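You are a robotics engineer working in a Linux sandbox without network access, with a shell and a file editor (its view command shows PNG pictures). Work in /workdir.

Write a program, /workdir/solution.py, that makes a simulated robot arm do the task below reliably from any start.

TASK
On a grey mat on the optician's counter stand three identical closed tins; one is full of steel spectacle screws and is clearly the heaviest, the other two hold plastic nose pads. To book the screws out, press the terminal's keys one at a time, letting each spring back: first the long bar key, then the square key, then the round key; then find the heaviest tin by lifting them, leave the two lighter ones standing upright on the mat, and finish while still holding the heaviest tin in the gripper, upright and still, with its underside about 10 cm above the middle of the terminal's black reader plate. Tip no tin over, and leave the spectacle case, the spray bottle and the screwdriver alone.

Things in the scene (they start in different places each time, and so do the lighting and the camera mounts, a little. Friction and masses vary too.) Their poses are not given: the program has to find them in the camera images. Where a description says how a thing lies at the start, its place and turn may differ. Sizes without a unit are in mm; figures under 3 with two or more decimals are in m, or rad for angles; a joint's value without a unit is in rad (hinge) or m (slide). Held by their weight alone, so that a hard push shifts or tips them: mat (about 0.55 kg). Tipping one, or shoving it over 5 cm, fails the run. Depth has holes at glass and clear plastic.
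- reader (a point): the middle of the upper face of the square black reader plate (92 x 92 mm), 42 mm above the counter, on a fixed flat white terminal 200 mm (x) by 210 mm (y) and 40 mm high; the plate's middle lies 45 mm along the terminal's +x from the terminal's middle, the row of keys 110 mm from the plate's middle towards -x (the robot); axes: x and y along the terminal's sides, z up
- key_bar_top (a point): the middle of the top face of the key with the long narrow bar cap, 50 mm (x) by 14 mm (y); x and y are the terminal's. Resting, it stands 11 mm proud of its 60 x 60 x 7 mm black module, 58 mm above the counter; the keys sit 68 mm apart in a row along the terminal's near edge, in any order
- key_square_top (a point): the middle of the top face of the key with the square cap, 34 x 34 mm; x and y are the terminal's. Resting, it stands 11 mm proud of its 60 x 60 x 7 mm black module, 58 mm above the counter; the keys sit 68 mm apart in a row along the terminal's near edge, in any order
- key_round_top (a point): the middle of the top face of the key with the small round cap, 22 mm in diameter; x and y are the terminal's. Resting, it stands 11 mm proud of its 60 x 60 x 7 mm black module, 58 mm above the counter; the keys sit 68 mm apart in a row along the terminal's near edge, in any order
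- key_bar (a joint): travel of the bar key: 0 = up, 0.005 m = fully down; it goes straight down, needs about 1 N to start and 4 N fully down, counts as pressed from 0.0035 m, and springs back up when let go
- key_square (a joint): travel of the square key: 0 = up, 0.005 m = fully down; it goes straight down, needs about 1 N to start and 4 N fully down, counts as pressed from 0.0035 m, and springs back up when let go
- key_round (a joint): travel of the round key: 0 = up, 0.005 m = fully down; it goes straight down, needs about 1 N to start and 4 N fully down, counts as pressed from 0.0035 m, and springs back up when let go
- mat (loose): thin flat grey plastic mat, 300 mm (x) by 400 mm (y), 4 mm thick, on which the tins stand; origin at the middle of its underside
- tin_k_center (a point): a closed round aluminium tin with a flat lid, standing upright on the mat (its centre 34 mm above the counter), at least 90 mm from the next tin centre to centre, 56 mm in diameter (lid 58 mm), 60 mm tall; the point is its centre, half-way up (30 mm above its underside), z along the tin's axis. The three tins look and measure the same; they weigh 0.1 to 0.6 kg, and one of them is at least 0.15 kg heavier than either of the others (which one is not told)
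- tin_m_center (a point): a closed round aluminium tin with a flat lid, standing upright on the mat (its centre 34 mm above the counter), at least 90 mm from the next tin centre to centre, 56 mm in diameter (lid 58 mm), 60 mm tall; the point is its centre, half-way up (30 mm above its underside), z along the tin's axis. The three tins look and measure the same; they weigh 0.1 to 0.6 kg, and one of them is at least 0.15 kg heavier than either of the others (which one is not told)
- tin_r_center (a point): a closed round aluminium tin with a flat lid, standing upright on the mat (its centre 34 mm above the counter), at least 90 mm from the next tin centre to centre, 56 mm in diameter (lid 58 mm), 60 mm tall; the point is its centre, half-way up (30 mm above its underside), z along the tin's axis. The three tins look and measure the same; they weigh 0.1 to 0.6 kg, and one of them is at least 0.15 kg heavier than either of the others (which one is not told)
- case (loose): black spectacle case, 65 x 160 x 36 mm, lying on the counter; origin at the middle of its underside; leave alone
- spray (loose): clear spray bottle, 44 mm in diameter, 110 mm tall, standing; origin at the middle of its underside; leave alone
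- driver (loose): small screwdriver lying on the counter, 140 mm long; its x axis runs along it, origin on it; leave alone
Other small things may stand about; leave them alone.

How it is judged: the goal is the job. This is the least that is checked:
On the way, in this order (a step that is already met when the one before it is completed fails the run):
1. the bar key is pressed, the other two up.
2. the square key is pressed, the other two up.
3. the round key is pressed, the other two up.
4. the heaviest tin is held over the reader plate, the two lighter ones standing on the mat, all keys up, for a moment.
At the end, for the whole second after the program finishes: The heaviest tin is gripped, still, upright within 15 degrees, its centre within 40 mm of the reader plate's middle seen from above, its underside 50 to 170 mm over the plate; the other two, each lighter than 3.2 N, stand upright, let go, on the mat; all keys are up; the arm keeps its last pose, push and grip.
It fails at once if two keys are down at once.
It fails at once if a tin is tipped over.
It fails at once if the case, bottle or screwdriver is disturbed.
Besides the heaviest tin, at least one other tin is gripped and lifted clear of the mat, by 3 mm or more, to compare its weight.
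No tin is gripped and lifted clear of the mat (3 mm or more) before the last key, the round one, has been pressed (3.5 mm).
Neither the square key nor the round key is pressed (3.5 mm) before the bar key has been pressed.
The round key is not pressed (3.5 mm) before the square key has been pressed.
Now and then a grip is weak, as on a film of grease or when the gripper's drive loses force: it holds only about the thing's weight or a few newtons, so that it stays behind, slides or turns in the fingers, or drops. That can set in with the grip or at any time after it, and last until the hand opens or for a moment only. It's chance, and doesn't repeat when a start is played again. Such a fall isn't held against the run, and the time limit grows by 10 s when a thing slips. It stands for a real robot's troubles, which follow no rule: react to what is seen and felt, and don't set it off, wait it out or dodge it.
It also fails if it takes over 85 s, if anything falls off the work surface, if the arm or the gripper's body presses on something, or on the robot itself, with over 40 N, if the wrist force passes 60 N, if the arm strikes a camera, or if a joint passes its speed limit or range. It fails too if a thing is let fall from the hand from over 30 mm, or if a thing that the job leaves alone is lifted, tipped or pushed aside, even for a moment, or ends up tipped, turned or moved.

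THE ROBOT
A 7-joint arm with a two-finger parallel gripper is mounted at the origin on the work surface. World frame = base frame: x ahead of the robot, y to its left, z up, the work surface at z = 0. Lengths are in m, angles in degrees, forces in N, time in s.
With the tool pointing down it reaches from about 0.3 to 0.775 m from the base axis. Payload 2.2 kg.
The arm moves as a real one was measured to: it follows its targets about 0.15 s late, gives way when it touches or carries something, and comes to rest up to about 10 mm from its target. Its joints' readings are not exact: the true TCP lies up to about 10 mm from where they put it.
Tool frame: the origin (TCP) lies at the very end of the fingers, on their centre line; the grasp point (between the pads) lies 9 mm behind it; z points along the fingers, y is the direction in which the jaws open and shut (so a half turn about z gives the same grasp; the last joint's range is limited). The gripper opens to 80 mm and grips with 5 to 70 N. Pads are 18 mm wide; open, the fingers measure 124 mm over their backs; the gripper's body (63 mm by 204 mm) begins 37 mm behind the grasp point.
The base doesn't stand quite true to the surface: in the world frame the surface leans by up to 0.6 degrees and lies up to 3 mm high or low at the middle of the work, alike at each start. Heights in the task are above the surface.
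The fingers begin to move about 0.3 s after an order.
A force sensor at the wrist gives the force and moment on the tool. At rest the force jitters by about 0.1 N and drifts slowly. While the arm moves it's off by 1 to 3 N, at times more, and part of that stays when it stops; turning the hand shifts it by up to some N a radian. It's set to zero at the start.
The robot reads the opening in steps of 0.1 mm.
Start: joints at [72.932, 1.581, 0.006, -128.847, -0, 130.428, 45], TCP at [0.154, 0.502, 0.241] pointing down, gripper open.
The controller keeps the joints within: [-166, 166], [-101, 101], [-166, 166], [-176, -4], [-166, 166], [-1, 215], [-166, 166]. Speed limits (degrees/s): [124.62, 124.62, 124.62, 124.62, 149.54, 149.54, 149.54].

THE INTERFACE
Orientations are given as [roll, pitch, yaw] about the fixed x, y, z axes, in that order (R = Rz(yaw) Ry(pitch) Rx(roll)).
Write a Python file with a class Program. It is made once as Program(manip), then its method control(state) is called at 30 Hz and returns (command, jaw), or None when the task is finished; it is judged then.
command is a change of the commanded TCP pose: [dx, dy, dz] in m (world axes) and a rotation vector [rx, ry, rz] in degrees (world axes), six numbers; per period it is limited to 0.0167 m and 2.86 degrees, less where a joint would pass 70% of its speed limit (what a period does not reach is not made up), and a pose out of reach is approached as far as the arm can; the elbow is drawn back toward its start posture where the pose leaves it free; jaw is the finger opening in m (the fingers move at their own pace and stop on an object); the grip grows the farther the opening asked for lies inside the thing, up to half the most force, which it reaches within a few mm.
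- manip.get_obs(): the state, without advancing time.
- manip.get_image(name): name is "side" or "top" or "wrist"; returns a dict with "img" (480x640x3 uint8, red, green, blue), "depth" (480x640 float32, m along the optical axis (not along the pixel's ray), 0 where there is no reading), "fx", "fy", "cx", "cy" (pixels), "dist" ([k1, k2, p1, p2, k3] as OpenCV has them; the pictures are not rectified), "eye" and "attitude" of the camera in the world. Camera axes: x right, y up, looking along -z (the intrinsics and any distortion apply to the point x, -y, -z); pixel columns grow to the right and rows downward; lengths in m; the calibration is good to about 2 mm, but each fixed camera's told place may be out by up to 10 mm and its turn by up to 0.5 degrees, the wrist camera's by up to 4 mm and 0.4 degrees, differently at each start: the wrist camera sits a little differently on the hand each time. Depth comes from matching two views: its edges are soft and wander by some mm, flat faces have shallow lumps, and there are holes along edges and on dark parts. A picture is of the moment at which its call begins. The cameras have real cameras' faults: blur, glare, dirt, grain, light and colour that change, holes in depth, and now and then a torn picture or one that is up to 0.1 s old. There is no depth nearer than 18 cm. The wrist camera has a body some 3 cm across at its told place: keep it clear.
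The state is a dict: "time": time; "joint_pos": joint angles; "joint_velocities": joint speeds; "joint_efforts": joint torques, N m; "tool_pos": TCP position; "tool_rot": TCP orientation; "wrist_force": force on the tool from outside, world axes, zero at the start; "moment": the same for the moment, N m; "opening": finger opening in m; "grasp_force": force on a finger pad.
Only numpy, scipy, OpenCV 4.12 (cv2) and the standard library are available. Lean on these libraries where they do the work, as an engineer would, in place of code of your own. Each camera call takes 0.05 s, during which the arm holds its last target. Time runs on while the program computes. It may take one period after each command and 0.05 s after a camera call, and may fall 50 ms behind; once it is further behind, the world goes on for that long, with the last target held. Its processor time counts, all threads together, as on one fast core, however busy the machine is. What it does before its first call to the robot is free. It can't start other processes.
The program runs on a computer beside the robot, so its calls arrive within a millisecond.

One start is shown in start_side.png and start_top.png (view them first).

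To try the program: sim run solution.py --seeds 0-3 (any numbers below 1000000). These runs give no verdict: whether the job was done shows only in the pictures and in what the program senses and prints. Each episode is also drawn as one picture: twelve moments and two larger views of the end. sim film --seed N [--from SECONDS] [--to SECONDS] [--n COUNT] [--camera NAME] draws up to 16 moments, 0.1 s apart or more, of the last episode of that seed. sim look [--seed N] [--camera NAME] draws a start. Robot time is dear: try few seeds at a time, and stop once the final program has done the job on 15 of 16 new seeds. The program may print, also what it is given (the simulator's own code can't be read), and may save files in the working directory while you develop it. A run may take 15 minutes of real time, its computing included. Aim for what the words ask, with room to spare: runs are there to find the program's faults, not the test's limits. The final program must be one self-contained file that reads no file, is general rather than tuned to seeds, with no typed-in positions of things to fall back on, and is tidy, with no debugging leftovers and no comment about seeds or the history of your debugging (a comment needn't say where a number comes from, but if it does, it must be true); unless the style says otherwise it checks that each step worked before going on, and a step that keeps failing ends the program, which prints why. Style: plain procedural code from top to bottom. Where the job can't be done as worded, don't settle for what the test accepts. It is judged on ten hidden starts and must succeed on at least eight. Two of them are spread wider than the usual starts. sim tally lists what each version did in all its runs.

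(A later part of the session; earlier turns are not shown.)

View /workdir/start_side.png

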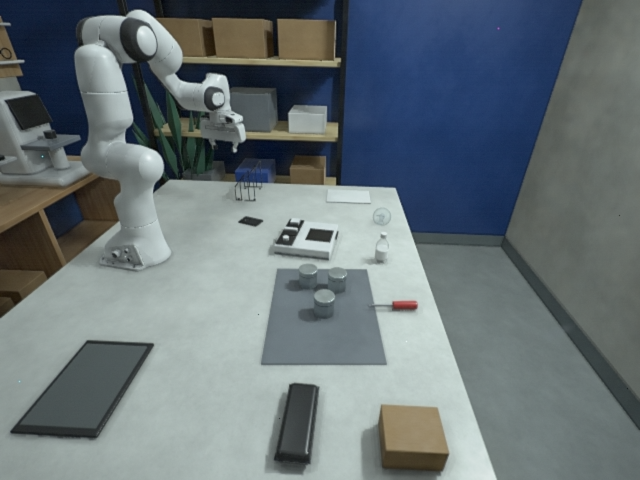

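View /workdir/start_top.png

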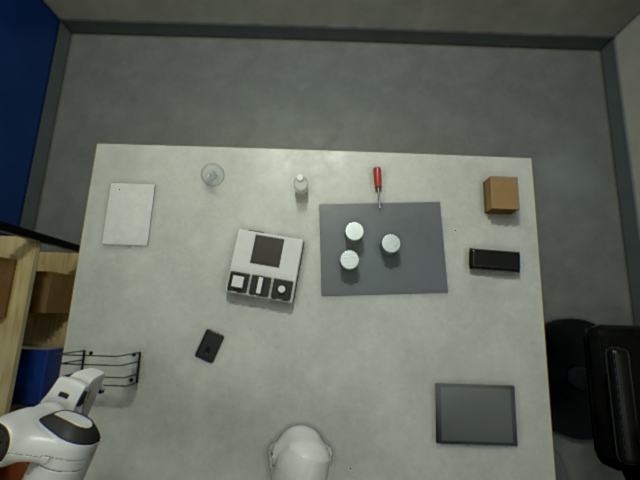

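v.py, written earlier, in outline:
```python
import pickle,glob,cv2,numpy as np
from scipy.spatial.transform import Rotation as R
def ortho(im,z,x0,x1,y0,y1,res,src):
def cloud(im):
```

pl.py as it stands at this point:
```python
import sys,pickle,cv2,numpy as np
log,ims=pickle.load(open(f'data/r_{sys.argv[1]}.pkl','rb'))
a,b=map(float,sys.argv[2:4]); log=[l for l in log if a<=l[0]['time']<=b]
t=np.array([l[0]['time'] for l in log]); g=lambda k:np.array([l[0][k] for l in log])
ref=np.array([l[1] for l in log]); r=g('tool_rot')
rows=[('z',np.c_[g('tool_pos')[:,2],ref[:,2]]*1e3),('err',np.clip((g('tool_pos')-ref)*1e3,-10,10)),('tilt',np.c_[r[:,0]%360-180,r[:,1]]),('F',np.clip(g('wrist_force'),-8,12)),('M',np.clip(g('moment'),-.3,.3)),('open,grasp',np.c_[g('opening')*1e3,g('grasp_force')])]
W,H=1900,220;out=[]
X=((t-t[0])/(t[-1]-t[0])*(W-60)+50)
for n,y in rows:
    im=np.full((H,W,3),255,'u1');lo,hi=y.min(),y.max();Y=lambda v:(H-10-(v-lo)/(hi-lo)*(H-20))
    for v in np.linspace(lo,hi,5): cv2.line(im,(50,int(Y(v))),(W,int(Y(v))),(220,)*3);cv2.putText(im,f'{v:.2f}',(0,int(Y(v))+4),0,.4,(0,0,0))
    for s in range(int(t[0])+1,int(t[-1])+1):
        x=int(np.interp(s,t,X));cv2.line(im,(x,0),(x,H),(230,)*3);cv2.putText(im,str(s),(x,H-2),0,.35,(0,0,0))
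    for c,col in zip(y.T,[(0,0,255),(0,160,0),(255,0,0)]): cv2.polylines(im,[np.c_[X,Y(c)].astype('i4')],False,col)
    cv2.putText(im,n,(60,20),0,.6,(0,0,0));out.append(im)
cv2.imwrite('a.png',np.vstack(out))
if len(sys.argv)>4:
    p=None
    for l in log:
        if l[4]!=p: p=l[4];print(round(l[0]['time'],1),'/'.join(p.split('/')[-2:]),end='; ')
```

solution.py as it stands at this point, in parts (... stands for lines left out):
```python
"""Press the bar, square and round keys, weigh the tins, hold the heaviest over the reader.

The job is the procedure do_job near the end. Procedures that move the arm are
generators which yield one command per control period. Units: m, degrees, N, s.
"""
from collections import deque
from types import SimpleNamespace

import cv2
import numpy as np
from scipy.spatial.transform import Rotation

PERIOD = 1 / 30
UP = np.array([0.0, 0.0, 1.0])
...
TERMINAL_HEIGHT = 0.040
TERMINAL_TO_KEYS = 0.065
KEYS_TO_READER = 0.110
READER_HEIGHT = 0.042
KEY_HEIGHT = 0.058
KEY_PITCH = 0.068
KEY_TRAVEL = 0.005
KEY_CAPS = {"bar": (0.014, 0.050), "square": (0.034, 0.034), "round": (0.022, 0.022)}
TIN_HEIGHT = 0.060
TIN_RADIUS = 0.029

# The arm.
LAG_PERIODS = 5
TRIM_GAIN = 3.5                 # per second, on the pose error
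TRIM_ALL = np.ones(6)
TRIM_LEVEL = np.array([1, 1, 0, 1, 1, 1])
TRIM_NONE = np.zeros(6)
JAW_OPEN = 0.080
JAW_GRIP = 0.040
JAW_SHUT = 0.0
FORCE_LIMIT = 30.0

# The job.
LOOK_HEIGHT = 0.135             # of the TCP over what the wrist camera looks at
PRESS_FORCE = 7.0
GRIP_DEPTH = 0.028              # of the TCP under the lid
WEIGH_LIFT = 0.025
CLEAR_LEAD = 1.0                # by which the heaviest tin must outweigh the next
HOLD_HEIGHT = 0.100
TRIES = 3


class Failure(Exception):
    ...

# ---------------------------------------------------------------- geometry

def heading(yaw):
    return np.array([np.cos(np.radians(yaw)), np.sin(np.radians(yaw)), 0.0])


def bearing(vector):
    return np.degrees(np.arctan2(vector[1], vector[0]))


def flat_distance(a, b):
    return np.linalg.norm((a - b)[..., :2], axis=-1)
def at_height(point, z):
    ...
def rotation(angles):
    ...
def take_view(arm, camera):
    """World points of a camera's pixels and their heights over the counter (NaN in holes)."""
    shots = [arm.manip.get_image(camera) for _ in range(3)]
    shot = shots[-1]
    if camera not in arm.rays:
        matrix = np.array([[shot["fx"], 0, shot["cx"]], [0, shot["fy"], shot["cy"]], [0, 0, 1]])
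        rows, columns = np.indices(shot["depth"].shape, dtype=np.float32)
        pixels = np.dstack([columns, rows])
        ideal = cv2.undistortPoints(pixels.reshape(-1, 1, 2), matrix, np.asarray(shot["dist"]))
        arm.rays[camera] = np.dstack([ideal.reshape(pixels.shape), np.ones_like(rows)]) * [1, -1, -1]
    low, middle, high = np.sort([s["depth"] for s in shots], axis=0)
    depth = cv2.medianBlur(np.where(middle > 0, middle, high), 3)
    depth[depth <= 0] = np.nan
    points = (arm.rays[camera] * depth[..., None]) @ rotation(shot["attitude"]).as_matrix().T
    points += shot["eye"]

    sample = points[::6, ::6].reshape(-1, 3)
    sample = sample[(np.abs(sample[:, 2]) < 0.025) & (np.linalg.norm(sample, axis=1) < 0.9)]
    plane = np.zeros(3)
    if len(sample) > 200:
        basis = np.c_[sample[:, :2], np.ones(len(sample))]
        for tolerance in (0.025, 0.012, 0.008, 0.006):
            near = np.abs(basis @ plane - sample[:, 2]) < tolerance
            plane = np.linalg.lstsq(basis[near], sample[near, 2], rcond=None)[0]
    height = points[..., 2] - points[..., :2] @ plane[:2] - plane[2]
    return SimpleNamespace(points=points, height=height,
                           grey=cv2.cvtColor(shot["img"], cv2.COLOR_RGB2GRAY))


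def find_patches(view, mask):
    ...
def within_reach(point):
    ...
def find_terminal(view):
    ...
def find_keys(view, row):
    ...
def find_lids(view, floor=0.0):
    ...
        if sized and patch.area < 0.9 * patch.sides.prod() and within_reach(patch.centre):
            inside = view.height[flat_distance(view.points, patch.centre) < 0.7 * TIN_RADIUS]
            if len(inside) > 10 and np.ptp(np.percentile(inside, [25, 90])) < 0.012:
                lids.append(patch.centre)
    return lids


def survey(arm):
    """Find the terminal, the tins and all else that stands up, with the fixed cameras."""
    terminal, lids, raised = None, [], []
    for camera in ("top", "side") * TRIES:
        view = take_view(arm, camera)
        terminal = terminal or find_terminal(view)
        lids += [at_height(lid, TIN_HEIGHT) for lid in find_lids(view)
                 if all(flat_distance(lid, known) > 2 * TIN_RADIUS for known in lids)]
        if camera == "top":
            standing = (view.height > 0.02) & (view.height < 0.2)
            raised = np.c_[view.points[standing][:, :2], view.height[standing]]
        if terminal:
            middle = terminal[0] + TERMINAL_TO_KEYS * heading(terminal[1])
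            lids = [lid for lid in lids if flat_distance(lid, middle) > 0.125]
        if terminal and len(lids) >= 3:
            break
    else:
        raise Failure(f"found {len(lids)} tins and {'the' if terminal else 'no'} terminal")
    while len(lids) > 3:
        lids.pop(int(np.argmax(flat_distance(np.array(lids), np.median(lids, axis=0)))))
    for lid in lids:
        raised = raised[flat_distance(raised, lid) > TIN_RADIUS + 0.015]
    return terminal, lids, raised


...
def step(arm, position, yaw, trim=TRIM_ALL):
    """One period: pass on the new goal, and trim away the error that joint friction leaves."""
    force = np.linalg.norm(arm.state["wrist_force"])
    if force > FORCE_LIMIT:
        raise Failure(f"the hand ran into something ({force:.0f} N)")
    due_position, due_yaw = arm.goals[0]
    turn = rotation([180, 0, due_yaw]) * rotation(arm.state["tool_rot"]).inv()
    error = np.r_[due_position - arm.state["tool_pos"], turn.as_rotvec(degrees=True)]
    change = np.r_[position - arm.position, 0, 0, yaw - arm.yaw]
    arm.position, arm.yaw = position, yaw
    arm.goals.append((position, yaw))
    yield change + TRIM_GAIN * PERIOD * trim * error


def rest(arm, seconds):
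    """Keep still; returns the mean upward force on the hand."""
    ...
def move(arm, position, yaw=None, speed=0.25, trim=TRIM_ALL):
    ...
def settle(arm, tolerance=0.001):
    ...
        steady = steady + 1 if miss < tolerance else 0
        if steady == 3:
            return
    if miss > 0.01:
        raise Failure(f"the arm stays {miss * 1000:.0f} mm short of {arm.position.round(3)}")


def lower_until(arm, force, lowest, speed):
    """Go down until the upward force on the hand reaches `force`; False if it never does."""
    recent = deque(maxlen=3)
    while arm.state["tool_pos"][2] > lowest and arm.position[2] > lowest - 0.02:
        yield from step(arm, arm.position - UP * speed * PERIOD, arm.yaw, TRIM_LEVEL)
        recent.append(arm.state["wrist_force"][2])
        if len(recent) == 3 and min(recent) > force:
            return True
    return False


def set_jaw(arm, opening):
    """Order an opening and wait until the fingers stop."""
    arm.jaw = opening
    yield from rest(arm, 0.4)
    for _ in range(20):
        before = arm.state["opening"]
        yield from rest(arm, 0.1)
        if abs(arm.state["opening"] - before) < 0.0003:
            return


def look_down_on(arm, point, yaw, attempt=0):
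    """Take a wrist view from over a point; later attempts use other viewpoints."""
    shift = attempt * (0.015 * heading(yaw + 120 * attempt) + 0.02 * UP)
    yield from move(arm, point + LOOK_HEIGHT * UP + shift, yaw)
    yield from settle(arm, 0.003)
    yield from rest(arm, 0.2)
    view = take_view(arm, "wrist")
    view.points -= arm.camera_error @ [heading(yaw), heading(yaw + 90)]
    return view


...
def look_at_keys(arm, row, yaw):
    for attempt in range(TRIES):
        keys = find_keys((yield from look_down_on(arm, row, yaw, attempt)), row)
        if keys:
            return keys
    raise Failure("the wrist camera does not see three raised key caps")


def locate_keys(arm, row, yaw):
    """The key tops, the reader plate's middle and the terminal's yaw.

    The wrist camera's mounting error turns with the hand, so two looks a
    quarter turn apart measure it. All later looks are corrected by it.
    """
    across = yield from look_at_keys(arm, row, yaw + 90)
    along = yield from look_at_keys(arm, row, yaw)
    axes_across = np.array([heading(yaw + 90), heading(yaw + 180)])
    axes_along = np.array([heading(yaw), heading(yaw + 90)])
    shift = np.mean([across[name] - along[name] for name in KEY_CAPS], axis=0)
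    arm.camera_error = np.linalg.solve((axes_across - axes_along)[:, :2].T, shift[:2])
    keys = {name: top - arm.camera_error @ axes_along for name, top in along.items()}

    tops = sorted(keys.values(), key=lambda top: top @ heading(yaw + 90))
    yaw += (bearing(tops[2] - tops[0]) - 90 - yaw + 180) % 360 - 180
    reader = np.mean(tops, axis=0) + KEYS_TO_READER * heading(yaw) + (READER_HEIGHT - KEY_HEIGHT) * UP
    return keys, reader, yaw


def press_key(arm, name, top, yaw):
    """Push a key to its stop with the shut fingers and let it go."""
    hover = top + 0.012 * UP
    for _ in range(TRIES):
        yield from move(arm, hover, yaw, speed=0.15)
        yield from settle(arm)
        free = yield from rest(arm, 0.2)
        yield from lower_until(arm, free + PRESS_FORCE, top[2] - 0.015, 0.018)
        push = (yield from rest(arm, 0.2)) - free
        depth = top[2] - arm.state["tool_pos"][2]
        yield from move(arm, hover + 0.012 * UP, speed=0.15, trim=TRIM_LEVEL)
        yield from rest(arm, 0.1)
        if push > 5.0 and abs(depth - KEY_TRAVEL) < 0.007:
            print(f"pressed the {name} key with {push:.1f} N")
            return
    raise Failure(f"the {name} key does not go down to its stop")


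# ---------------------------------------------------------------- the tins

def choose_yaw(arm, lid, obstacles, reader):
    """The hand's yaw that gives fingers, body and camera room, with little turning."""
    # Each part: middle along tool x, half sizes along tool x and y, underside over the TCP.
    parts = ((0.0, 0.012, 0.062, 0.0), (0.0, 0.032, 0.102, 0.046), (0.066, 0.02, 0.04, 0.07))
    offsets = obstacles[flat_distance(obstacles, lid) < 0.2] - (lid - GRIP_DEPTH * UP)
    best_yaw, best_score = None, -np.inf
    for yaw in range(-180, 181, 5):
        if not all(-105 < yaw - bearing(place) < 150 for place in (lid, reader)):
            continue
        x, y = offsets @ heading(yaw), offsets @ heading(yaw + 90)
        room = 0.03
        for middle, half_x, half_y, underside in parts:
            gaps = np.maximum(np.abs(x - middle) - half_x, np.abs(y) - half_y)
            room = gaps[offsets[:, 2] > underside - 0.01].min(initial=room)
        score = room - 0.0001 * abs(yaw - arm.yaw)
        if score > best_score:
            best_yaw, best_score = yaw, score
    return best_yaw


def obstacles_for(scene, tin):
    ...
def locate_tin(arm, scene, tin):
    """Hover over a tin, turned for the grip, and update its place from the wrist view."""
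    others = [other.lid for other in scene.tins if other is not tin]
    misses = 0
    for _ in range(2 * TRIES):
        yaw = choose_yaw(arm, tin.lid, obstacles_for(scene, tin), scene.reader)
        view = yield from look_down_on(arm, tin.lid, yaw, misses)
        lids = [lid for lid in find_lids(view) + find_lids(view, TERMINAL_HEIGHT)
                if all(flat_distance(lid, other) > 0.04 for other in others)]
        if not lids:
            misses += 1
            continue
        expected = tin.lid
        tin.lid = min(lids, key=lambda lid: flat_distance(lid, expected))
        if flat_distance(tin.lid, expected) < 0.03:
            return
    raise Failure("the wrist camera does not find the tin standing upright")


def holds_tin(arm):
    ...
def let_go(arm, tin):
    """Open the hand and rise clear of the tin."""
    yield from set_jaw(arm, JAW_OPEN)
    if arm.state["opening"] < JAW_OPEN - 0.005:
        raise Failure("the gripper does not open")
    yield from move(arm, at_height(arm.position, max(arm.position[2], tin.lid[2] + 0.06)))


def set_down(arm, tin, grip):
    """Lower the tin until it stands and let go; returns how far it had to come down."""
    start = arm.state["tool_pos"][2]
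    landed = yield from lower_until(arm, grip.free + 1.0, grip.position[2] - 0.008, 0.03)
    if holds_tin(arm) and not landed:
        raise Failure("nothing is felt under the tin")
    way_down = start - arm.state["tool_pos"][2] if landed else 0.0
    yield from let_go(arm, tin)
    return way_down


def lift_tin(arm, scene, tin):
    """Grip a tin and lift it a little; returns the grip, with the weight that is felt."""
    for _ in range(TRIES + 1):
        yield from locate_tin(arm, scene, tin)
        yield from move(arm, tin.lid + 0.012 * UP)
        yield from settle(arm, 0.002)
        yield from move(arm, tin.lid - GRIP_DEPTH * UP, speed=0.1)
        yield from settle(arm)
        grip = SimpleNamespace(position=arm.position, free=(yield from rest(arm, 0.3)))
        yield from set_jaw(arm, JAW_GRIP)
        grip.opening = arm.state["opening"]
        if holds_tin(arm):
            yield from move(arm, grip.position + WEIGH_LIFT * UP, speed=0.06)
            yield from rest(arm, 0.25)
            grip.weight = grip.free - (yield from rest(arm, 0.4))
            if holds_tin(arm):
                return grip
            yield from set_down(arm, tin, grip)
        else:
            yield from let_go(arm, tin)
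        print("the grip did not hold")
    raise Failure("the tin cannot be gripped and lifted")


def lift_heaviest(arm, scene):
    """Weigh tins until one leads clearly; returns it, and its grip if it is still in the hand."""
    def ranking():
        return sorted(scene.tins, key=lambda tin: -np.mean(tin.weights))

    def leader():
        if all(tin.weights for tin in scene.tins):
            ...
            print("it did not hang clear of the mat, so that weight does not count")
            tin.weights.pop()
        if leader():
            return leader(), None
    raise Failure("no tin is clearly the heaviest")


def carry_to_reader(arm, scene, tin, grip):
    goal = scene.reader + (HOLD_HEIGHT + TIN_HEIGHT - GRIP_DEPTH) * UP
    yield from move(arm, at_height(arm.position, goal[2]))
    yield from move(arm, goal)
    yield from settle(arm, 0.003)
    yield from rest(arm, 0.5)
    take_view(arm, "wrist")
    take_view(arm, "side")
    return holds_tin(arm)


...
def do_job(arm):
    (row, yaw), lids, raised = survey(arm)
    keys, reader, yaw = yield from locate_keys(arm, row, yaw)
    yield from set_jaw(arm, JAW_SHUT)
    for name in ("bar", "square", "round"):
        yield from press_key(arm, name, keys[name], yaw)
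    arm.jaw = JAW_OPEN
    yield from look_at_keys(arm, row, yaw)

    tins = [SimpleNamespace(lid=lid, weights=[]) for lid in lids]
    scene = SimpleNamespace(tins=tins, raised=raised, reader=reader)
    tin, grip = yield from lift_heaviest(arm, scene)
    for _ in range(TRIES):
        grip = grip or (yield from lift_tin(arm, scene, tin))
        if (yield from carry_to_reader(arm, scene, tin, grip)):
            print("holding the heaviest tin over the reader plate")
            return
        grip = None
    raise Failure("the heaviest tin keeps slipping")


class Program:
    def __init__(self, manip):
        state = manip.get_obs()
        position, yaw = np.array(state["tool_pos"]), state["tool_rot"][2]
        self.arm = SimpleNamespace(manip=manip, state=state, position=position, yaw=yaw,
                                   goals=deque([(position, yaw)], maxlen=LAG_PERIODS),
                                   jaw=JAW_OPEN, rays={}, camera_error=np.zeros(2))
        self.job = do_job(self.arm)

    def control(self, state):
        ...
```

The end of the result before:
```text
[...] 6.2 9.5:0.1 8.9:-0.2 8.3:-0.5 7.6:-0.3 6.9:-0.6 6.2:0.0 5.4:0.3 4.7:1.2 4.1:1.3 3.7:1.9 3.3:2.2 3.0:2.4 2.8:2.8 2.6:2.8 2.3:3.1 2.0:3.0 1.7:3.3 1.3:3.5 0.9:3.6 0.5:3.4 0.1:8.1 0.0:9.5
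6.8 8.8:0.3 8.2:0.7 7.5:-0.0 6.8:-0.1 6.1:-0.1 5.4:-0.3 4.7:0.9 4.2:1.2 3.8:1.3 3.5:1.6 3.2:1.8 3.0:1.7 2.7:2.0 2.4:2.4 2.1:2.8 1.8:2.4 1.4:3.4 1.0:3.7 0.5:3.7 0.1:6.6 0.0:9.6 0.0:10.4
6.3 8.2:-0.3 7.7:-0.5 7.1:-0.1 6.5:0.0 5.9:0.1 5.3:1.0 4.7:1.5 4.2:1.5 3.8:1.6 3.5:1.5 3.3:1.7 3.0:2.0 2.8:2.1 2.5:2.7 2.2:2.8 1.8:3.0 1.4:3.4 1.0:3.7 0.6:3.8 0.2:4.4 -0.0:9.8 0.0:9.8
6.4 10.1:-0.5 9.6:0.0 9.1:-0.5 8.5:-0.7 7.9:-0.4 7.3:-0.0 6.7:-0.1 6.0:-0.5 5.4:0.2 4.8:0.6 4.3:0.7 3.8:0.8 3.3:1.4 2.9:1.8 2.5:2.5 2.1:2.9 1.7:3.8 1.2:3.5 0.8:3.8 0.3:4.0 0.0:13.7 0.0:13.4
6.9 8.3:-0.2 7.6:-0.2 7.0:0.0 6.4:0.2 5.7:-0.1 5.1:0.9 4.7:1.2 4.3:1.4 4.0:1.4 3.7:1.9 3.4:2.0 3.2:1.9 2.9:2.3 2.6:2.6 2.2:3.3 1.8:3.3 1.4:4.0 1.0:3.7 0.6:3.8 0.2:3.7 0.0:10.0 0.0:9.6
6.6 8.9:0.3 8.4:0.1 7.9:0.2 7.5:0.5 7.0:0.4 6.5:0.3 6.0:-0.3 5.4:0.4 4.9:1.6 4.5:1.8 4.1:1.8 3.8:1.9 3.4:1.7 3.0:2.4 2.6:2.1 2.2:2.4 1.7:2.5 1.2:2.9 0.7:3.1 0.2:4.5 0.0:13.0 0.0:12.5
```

```bash
cd /workdir; cat > t2.py <<'E'
from v import *
from solution import *
import sys
rows=[]
for k in sys.argv[1:]:
    log,ims=pickle.load(open(f'data/r_{k}.pkl','rb'));w=[(t,i) for n,t,i in ims if n=='wrist'];row=[]
    T=np.array([l[0]['time'] for l in log])
    for j in range(0,len(w),3):
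        it=iter(w[j:j+3]);arm=SimpleNamespace(manip=SimpleNamespace(get_image=lambda n:next(it)[1]),rays={})
        v=take_view(arm,'wrist');p=log[np.searchsorted(T,w[j][0])][1]
        if j<6: K=find_keys(v,p);L=[K['round']] if K else [];r=.011
        else: L=[l for l in find_lids(v) if flat_distance(l,p)<.04];r=.029
        for l in L:
            o=ortho(w[j+2][1],l[2],l[0]-.04,l[0]+.04,l[1]-.04,l[1]+.04,.0003,w[j+2][1]['img'][...,::-1].copy())[:266,:266].copy()
            cv2.circle(o,(133,133),int(r/.0003),(0,0,255));row.append(o)
    rows.append(np.hstack((row+[o*0]*7)[:7]))
    for a,b in zip(log,log[1:]):
        if b[3]==.04!=a[3]: print(k,((b[0]['tool_pos']-b[1])@np.array([heading(b[2]),heading(b[2]+90),UP]).T*1e3).round(1),b[0]['tool_rot'].round(1))
    print(log[-1][0]['opening'])
cv2.imwrite('a.png',np.vstack(rows))
E
python3 t2.py 65401 30848 77882
```

View /workdir/a.png

```text
65401 [-0.9 -0.   1.2] [-179.9   -0.3  -19.7]
65401 [-1.1  0.3  1.5] [180.   -0.4 -15. ]
65401 [-1.1 -0.3  1.3] [-179.9   -0.2  -59.9]
0.057290999999999995
30848 [-1.3  0.7  1.3] [179.9  -0.2  20.1]
30848 [ 0.8 -0.1  0.2] [179.9  -0.3  30.1]
30848 [-0.1 -1.3 -0.6] [179.7  -0.   80.1]
30848 [-0.  -2.1 -1.7] [1.796e+02 1.000e-01 8.010e+01]
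0.056613
77882 [ 0.9 -0.  -2.9] [180.   0. -15.]
77882 [-0.8  0.1  1.2] [-180.    -0.3  -14.9]
77882 [ 0.8  0.5 -3.1] [-180.     0.   -59.7]
77882 [ 1.5  1.5 -2.6] [-179.8   -0.2  -59.9]
0.056274
```

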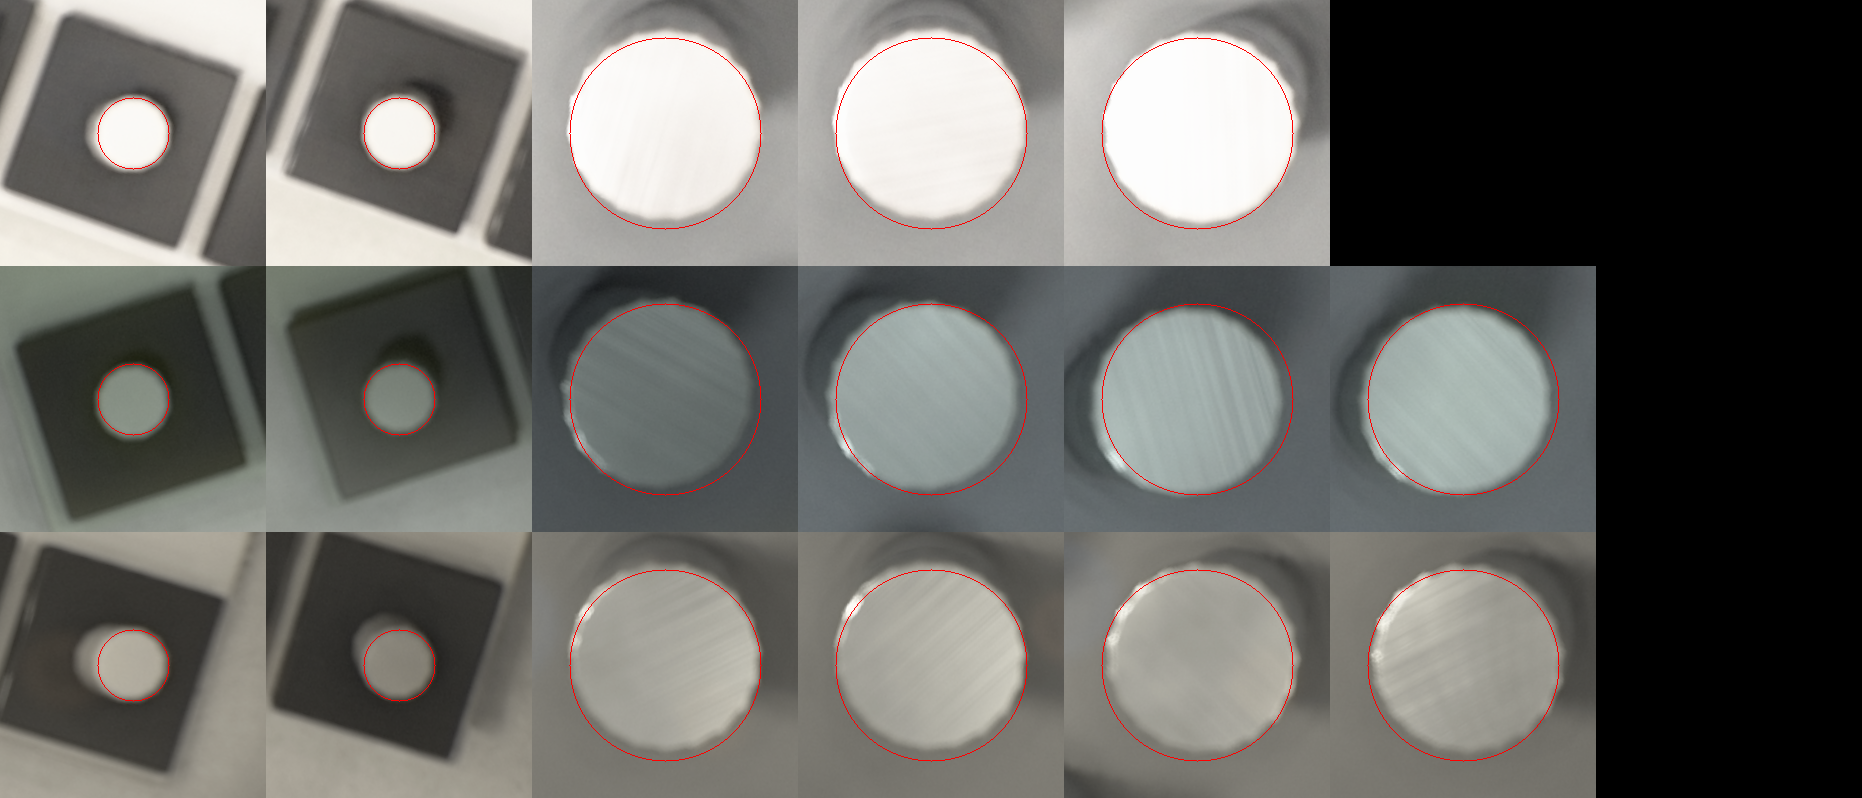

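```bash
cd /workdir; cat > ed.py <<'E'
import re
s=open('solution.py').read()
def rep(a,b):
    global s
    assert s.count(a)==1,a
    s=s.replace(a,b)
def fn(name,new):
    global s
    m=re.search(r'^def %s\(.*?(?=\n\n\n)'%name,s,re.S|re.M); s=s[:m.start()]+new.strip('\n')+s[m.end():]
def save(): open('solution.py','w').write(s)
E
python3 - <<'E'
from ed import *
rep('''LAG_PERIODS = 5
TRIM_GAIN = 3.5                 # per second, on the pose error
TRIM_ALL = np.ones(6)
''','''LAG_PERIODS = 6
GAIN_P, GAIN_I, GAIN_D = 0.6, 2.5, 0.05
TRIM_ALL = np.ones(6)           # which of the pose's six axes get feedback
''')
rep('''    points = (arm.rays[camera] * depth[..., None]) @ rotation(shot["attitude"]).as_matrix().T
    points += shot["eye"]
''','''    rays = arm.rays[camera] @ rotation(shot["attitude"]).as_matrix().T
    eye = np.array(shot["eye"])
    if camera == "wrist":
        eye -= arm.camera_error @ level_axes(arm.yaw)
    points = eye + rays * depth[..., None]
''')
rep("SimpleNamespace(points=points, height=height,","SimpleNamespace(eye=eye, rays=rays, points=points, height=height,")
rep('''def bearing(''','''def level_axes(yaw):
    """The directions ahead and to the left, as rows."""
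    return np.array([heading(yaw), heading(yaw + 90)])


def bearing(''')
rep('''    axes_across = np.array([heading(yaw + 90), heading(yaw + 180)])
    axes_along = np.array([heading(yaw), heading(yaw + 90)])
''','')
rep('''    arm.camera_error = np.linalg.solve((axes_across - axes_along)[:, :2].T, shift[:2])
    keys = {name: top - arm.camera_error @ axes_along for''','''    swing = level_axes(yaw + 90) - level_axes(yaw)
    arm.camera_error = np.linalg.solve(swing[:, :2].T, shift[:2])
    keys = {name: top - arm.camera_error @ level_axes(yaw) for''')
rep('''def survey(''','''def refine_lid(view, lid):
    """A lid's middle from its flat top alone, without the soft edge of the depth picture."""
    top = (flat_distance(view.points, lid) < 0.04) & (np.abs(view.points[..., 2] - lid[2]) < 0.003)
    whole = [patch.centre for patch in find_patches(view, top) if patch.sides[0] > 1.6 * TIN_RADIUS]
    return whole[0] if whole else lid


def hangs_straight(arm):
    """Whether the held tin's lower rim is where it belongs; false if it has turned or slid far.

    The tin is too near for depth, so its outline is where the readings behind it end.
    """
    view = take_view(arm, "wrist")
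    underside = arm.state["tool_pos"] - (TIN_HEIGHT - GRIP_DEPTH) * UP
    rays = view.rays[np.isfinite(view.height)]
    passing = view.eye + rays * (underside[2] - view.eye[2]) / rays[:, 2:]
    x, y = level_axes(arm.yaw) @ (passing - underside).T
    rim = x[(np.abs(y) < 0.006) & (x > -TIN_RADIUS)].min(initial=np.inf)
    return abs(rim - TIN_RADIUS) < 0.009


def survey(''')
rep('''    arm.goals.append((position, yaw))
    yield change + TRIM_GAIN * PERIOD * trim * error''','''    arm.goals.append((position, yaw))
    older, last = arm.errors
    arm.errors.append(error)
    feedback = (GAIN_P * (error - last) + GAIN_I * PERIOD * error
                + GAIN_D / PERIOD * (error - 2 * last + older))
    yield change + trim * feedback''')
rep("and trim away the error that joint friction leaves","with PID trim against the joints' friction")
fn('settle','''
def settle(arm, tolerance):
    """Trim until the TCP stays near its goal; twice the tolerance will do in height."""
    steady = 0
    for _ in range(round(1.2 / PERIOD)):
        yield from step(arm, arm.position, arm.yaw)
        miss = np.linalg.norm((arm.position - arm.state["tool_pos"]) * [1, 1, 0.5])
        steady = steady + 1 if miss < tolerance else 0
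        if steady == 4:
            return
    if miss > 0.01:
        raise Failure(f"the arm does not reach {arm.position.round(3)}")
''')
fn('look_down_on','''
def look_down_on(arm, point, yaw, attempt):
    """Take a wrist view from over a point; later attempts use other viewpoints."""
    shift = attempt * (0.015 * heading(yaw + 120 * attempt) + 0.02 * UP)
    yield from move(arm, point + LOOK_HEIGHT * UP + shift, yaw)
    for _ in range(10):
        before = np.array(arm.state["joint_pos"])
        yield from rest(arm, 0.1)
        if np.abs(arm.state["joint_pos"] - before).max() < 0.1:
            break
    return take_view(arm, "wrist")
''')
fn('lower_until','''
def lower_until(arm, force, lowest, speed):
    """Go down until the upward force on the hand passes `force`, but not under `lowest`.

    Returns whether it did, and the heights and forces on the way.
    """
    heights, forces = [arm.state["tool_pos"][2]], [arm.state["wrist_force"][2]]
    felt = False
    while not felt and heights[-1] > lowest and arm.position[2] > lowest - 0.025:
        yield from step(arm, arm.position - UP * speed * PERIOD, arm.yaw, TRIM_LEVEL)
        heights.append(arm.state["tool_pos"][2])
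        forces.append(arm.state["wrist_force"][2])
        felt = min(forces[-2:]) > force
    return felt, np.array(heights), np.array(forces)
''')
rep("PRESS_FORCE = 7.0","PRESS_FORCE = 6.0")
fn('press_key','''
def press_key(arm, name, top, yaw):
    """Push a key to its stop with the shut fingers and let it go.

    The press counts when the key's spring was felt on the way to a firm stop.
    """
    for _ in range(TRIES):
        arm.jaw = JAW_SHUT
        yield from move(arm, top + 0.010 * UP, yaw, speed=0.17)
        yield from settle(arm, 0.003)
        if arm.state["opening"] > 0.005:
            yield from set_jaw(arm, JAW_SHUT)
        free = yield from rest(arm, 0.2)
        stopped, heights, forces = yield from lower_until(arm, free + PRESS_FORCE, top[2] - 0.015, 0.02)
        yield from rest(arm, 0.1)
        yield from move(arm, top + 0.028 * UP, speed=0.2, trim=TRIM_LEVEL)
        yield from rest(arm, 0.1)
        mid_stroke = np.abs(heights - heights[-1] - KEY_TRAVEL / 2) < KEY_TRAVEL / 4
        if stopped and mid_stroke.any() and forces[mid_stroke].mean() - free > 1.0:
            print(f"pressed the {name} key")
            return
    raise Failure(f"the {name} key is not felt to go down to its stop")
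''')
rep('''        tin.lid = min(lids, key=lambda lid: flat_distance(lid, expected))''','''        tin.lid = refine_lid(view, min(lids, key=lambda lid: flat_distance(lid, expected)))''')
fn('holds_tin','''
def tin_in_hand(arm):
    return abs(arm.state["opening"] - 2 * TIN_RADIUS) < 0.005


def grip_is_firm(arm):
    return tin_in_hand(arm) and arm.state["grasp_force"] > 15
''')
fn('let_go','''
def let_go(arm):
    """Open the hand and rise clear of the tin."""
    yield from set_jaw(arm, JAW_OPEN)
    if arm.state["opening"] < JAW_OPEN - 0.005:
        raise Failure("the gripper does not open")
    yield from move(arm, arm.position + 0.08 * UP, trim=TRIM_LEVEL)
''')
fn('set_down','''
def set_down(arm, tin, grip):
    """Lower the tin until it stands and let go; returns how far it had to come down."""
    lowest = tin.lid[2] - GRIP_DEPTH - 0.008
    landed, heights, _ = yield from lower_until(arm, grip.free + 1.0, lowest, 0.03)
    hung = landed and tin_in_hand(arm)
    yield from step(arm, arm.position + 0.005 * UP, arm.yaw, TRIM_NONE)     # eases the push
    yield from let_go(arm)
    return heights[0] - heights[-1] if hung else 0.0
''')
fn('lift_tin','''
def lift_tin(arm, scene, tin):
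    """Grip a tin and lift it a little; returns the grip, with the weight that is felt."""
    for _ in range(TRIES + 1):
        yield from locate_tin(arm, scene, tin)
        yield from move(arm, tin.lid + 0.015 * UP)
        yield from settle(arm, 0.005)
        yield from move(arm, tin.lid - GRIP_DEPTH * UP, speed=0.1)
        yield from settle(arm, 0.0015)
        free = yield from rest(arm, 0.3)
        yield from set_jaw(arm, JAW_GRIP)
        if grip_is_firm(arm):
            yield from move(arm, arm.position + WEIGH_LIFT * UP, speed=0.07)
            yield from rest(arm, 0.25)
            weight = free - (yield from rest(arm, 0.4))
            grip = SimpleNamespace(free=free, weight=weight, opening=arm.state["opening"])
            if grip_is_firm(arm):
                return grip
            if tin_in_hand(arm):
                print("the grip weakened during the lift")
                yield from set_down(arm, tin, grip)
                continue
        print("the grip did not hold")
        yield from let_go(arm)
    raise Failure("the tin cannot be gripped and lifted")
''')
rep("WEIGH_LIFT = 0.025","WEIGH_LIFT = 0.020")
fn('carry_to_reader','''
def carry_height(scene, tin):
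    """The TCP height at which the tin clears all that stands near its way to the reader."""
    obstacles = obstacles_for(scene, tin)
    tallest = max(obstacles[flat_distance(obstacles, place) < 0.07, 2].max(initial=0)
                  for place in np.linspace(tin.lid, scene.reader, 15))
    return max(tallest, KEY_HEIGHT) + 0.035 + TIN_HEIGHT - GRIP_DEPTH


def while_held(arm, grip, motion):
    """Run a motion, but break it off and return False as soon as the grip changes."""
    for command in motion:
        yield command
        if not grip_is_firm(arm) or abs(arm.state["opening"] - grip.opening) > 0.0012:
            return False
    return True


def carry_to_reader(arm, scene, tin, grip):
    """Bring the lifted tin over the reader plate; returns whether it hangs well there."""
    clear = at_height(arm.position, carry_height(scene, tin))
    goal = scene.reader + (HOLD_HEIGHT + TIN_HEIGHT - GRIP_DEPTH) * UP
    for motion in (move(arm, clear, speed=0.15), move(arm, goal, speed=0.2),
                   settle(arm, 0.003), rest(arm, 0.2)):
        if not (yield from while_held(arm, grip, motion)):
            return False
    straight = hangs_straight(arm)
    weight = grip.free - (yield from rest(arm, 0.2))
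    return straight and grip_is_firm(arm) and weight > grip.weight / 2


def recover_tin(arm, scene, tin, grip):
    """After a slip, free the hand for a new grip and note where the tin is to be sought."""
    yield from rest(arm, 0.2)
    on_reader = scene.reader + TIN_HEIGHT * UP
    if tin_in_hand(arm):
        tin.lid = min((tin.lid, on_reader), key=lambda lid: flat_distance(lid, arm.position))
        low = min(arm.position[2], tin.lid[2] + 0.005)
        for command in chain(move(arm, at_height(tin.lid, arm.position[2]), speed=0.2),
                             move(arm, at_height(tin.lid, low), speed=0.15)):
            yield command
            if not tin_in_hand(arm):
                break
        else:
            yield from set_down(arm, tin, grip)
            return
    print("the tin has left the hand")
    tin.lid = at_height(arm.state["tool_pos"], on_reader[2])
    yield from let_go(arm)
''')
rep("from types","from itertools import chain\nfrom types")
rep("    yield from set_jaw(arm, JAW_SHUT)\n    for name","    for name")
rep('''    yield from look_at_keys(arm, row, yaw)

    tins''','''    yield from look_at_keys(arm, row, yaw)      # fails unless all three have sprung back

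    tins''')
rep('''    for _ in range(TRIES):
        grip = grip or (yield from lift_tin(arm, scene, tin))
''','''    grip = grip or (yield from lift_tin(arm, scene, tin))
    for attempt in range(TRIES):
        if attempt:
            print("the tin slipped on the way; gripping it anew")
            yield from recover_tin(arm, scene, tin, grip)
            grip = yield from lift_tin(arm, scene, tin)
''')
rep("            return\n        grip = None\n","            return\n")
rep('''maxlen=LAG_PERIODS),
''','''maxlen=LAG_PERIODS),
                                   errors=deque(np.zeros((2, 6)), maxlen=2),
''')
save()
E
sed -i 's/L=\[l for l in find_lids/L=[refine_lid(v,l) for l in find_lids/' t2.py; python3 t2.py 65401 30848 77882 >/dev/null; cp a.png b.png
cat > mk.sh <<'E'
cat solution.py devtail.py | sed 's/^    return abs(rim - /    print("rim",round(rim*1e3,1))\n&/; s/^    hung = landed.*/&\n    print("  down",round((heights[0]-heights[-1])*1e3),hung,"t",round(arm.state["time"],1))/; s/print(f"pressed the {name} key")/print(name,round(forces[mid_stroke].mean()-free,1),round((top[2]-heights[-1])*1e3,1),end="; ")/; s/^    return best_yaw/    print("[yaw",best_yaw,"room",round((best_score+.0001*abs(best_yaw-arm.yaw))*1e3),end="] ")\n&/' > dev.py
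E
sh mk.sh; sim run dev.py --seeds 3-6;  python3 pl.py 14171 0 70
```

View /workdir/a.png

View /workdir/b.png

```text
seed 3: ran (58.03 s, 0.18 s of it while the program computed)
  peaks (forces smoothed over 0.04 s; joint_speed as a share of its limit): {'wrist_N': 13.58, 'joint_speed': 0.62}
  printed:
    bar 2.4 7.2; square 2.7 7.6; round 2.3 7.4; [yaw 5 room 30] the tin at [ 0.614 -0.164] weighs 2.04 N
      down 15 True t 26.9
    [yaw 5 room 30] the tin at [ 0.494 -0.246] weighs 4.66 N
      down 16 True t 35.0
    [yaw -60 room 30] the tin at [ 0.613 -0.388] weighs 2.72 N
      down 15 True t 44.2
    [yaw -60 room 30] rim 24.9
    holding the heaviest tin over the reader plate
    log 14171 camerr [-0.9 -0.6] t 56.6
seed 4: ran (55.01 s, 0.19 s of it while the program computed)
  peaks (forces smoothed over 0.04 s; joint_speed as a share of its limit): {'wrist_N': 12.38, 'joint_speed': 0.64}
  printed:
    bar 3.0 3.8; square 2.8 3.9; round 2.8 3.8; [yaw -15 room 30] the tin at [ 0.527 -0.15 ] weighs 2.07 N
      down 16 True t 25.8
    [yaw 5 room 19] the tin at [ 0.615 -0.147] weighs 4.61 N
      down 15 True t 34.0
    [yaw 60 room 30] the tin at [ 0.563 -0.283] weighs 2.60 N
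      down 15 True t 42.5
    [yaw 35 room 30] rim 28.3
    holding the heaviest tin over the reader plate
    log 64574 camerr [ 0.2 -0.4] t 53.7
seed 5: ran (55.67 s, 0.08 s of it while the program computed)
  peaks (forces smoothed over 0.04 s; joint_speed as a share of its limit): {'wrist_N': 14.2, 'joint_speed': 0.55}
  printed:
    bar 3.0 4.4; square 2.5 4.8; round 1.9 4.8; [yaw -10 room 30] the tin at [0.468 0.005] weighs 2.25 N
      down 16 True t 25.7
    [yaw -10 room 30] the tin at [ 0.535 -0.163] weighs 4.68 N
      down 16 True t 34.0
    [yaw -45 room 25] the tin at [ 0.677 -0.019] weighs 1.65 N
      down 15 True t 42.4
    [yaw -45 room 30] rim 25.2
    holding the heaviest tin over the reader plate
    log 69973 camerr [ 2.2 -1.9] t 54.4
seed 6: ran (60.23 s, 0.1 s of it while the program computed)
  peaks (forces smoothed over 0.04 s; joint_speed as a share of its limit): {'wrist_N': 12.76, 'joint_speed': 0.56}
  printed:
    bar 2.6 8.7; square 2.5 9.0; round 2.6 8.9; [yaw 20 room 30] the tin at [0.53  0.066] weighs 5.63 N
      down 16 True t 25.6
    [yaw 10 room 30] the tin at [0.631 0.064] weighs -0.94 N
      down 0 True t 32.7
    it did not hang clear of the mat, so that weight does not count
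    [yaw 10 room 30] the tin at [0.636 0.063] weighs 1.60 N
      down 12 True t 40.4
    [yaw 30 room 30] the tin at [ 0.485 -0.033] weighs 1.88 N
      down 17 True t 48.8
    [yaw 30 room 30] rim 26.8
    holding the heaviest tin over the reader plate
    log 20707 camerr [-1.  -1.9] t 58.9
seed 3 drawn, picture: /workdir/pics/film_17_3.png
seed 4 drawn, picture: /workdir/pics/film_17_4.png
seed 5 drawn, picture: /workdir/pics/film_17_5.png
seed 6 drawn, picture: /workdir/pics/film_17_6.png
4 run
Traceback (most recent call last):
  File "/workdir/t2.py", line 10, in <module>
    v=take_view(arm,'wrist');p=log[np.searchsorted(T,w[j][0])][1]
  File "/workdir/solution.py", line 99, in take_view
    eye -= arm.camera_error @ level_axes(arm.yaw)
           ^^^^^^^^^^^^^^^^
AttributeError: 'types.SimpleNamespace' object has no attribute 'camera_error'
```

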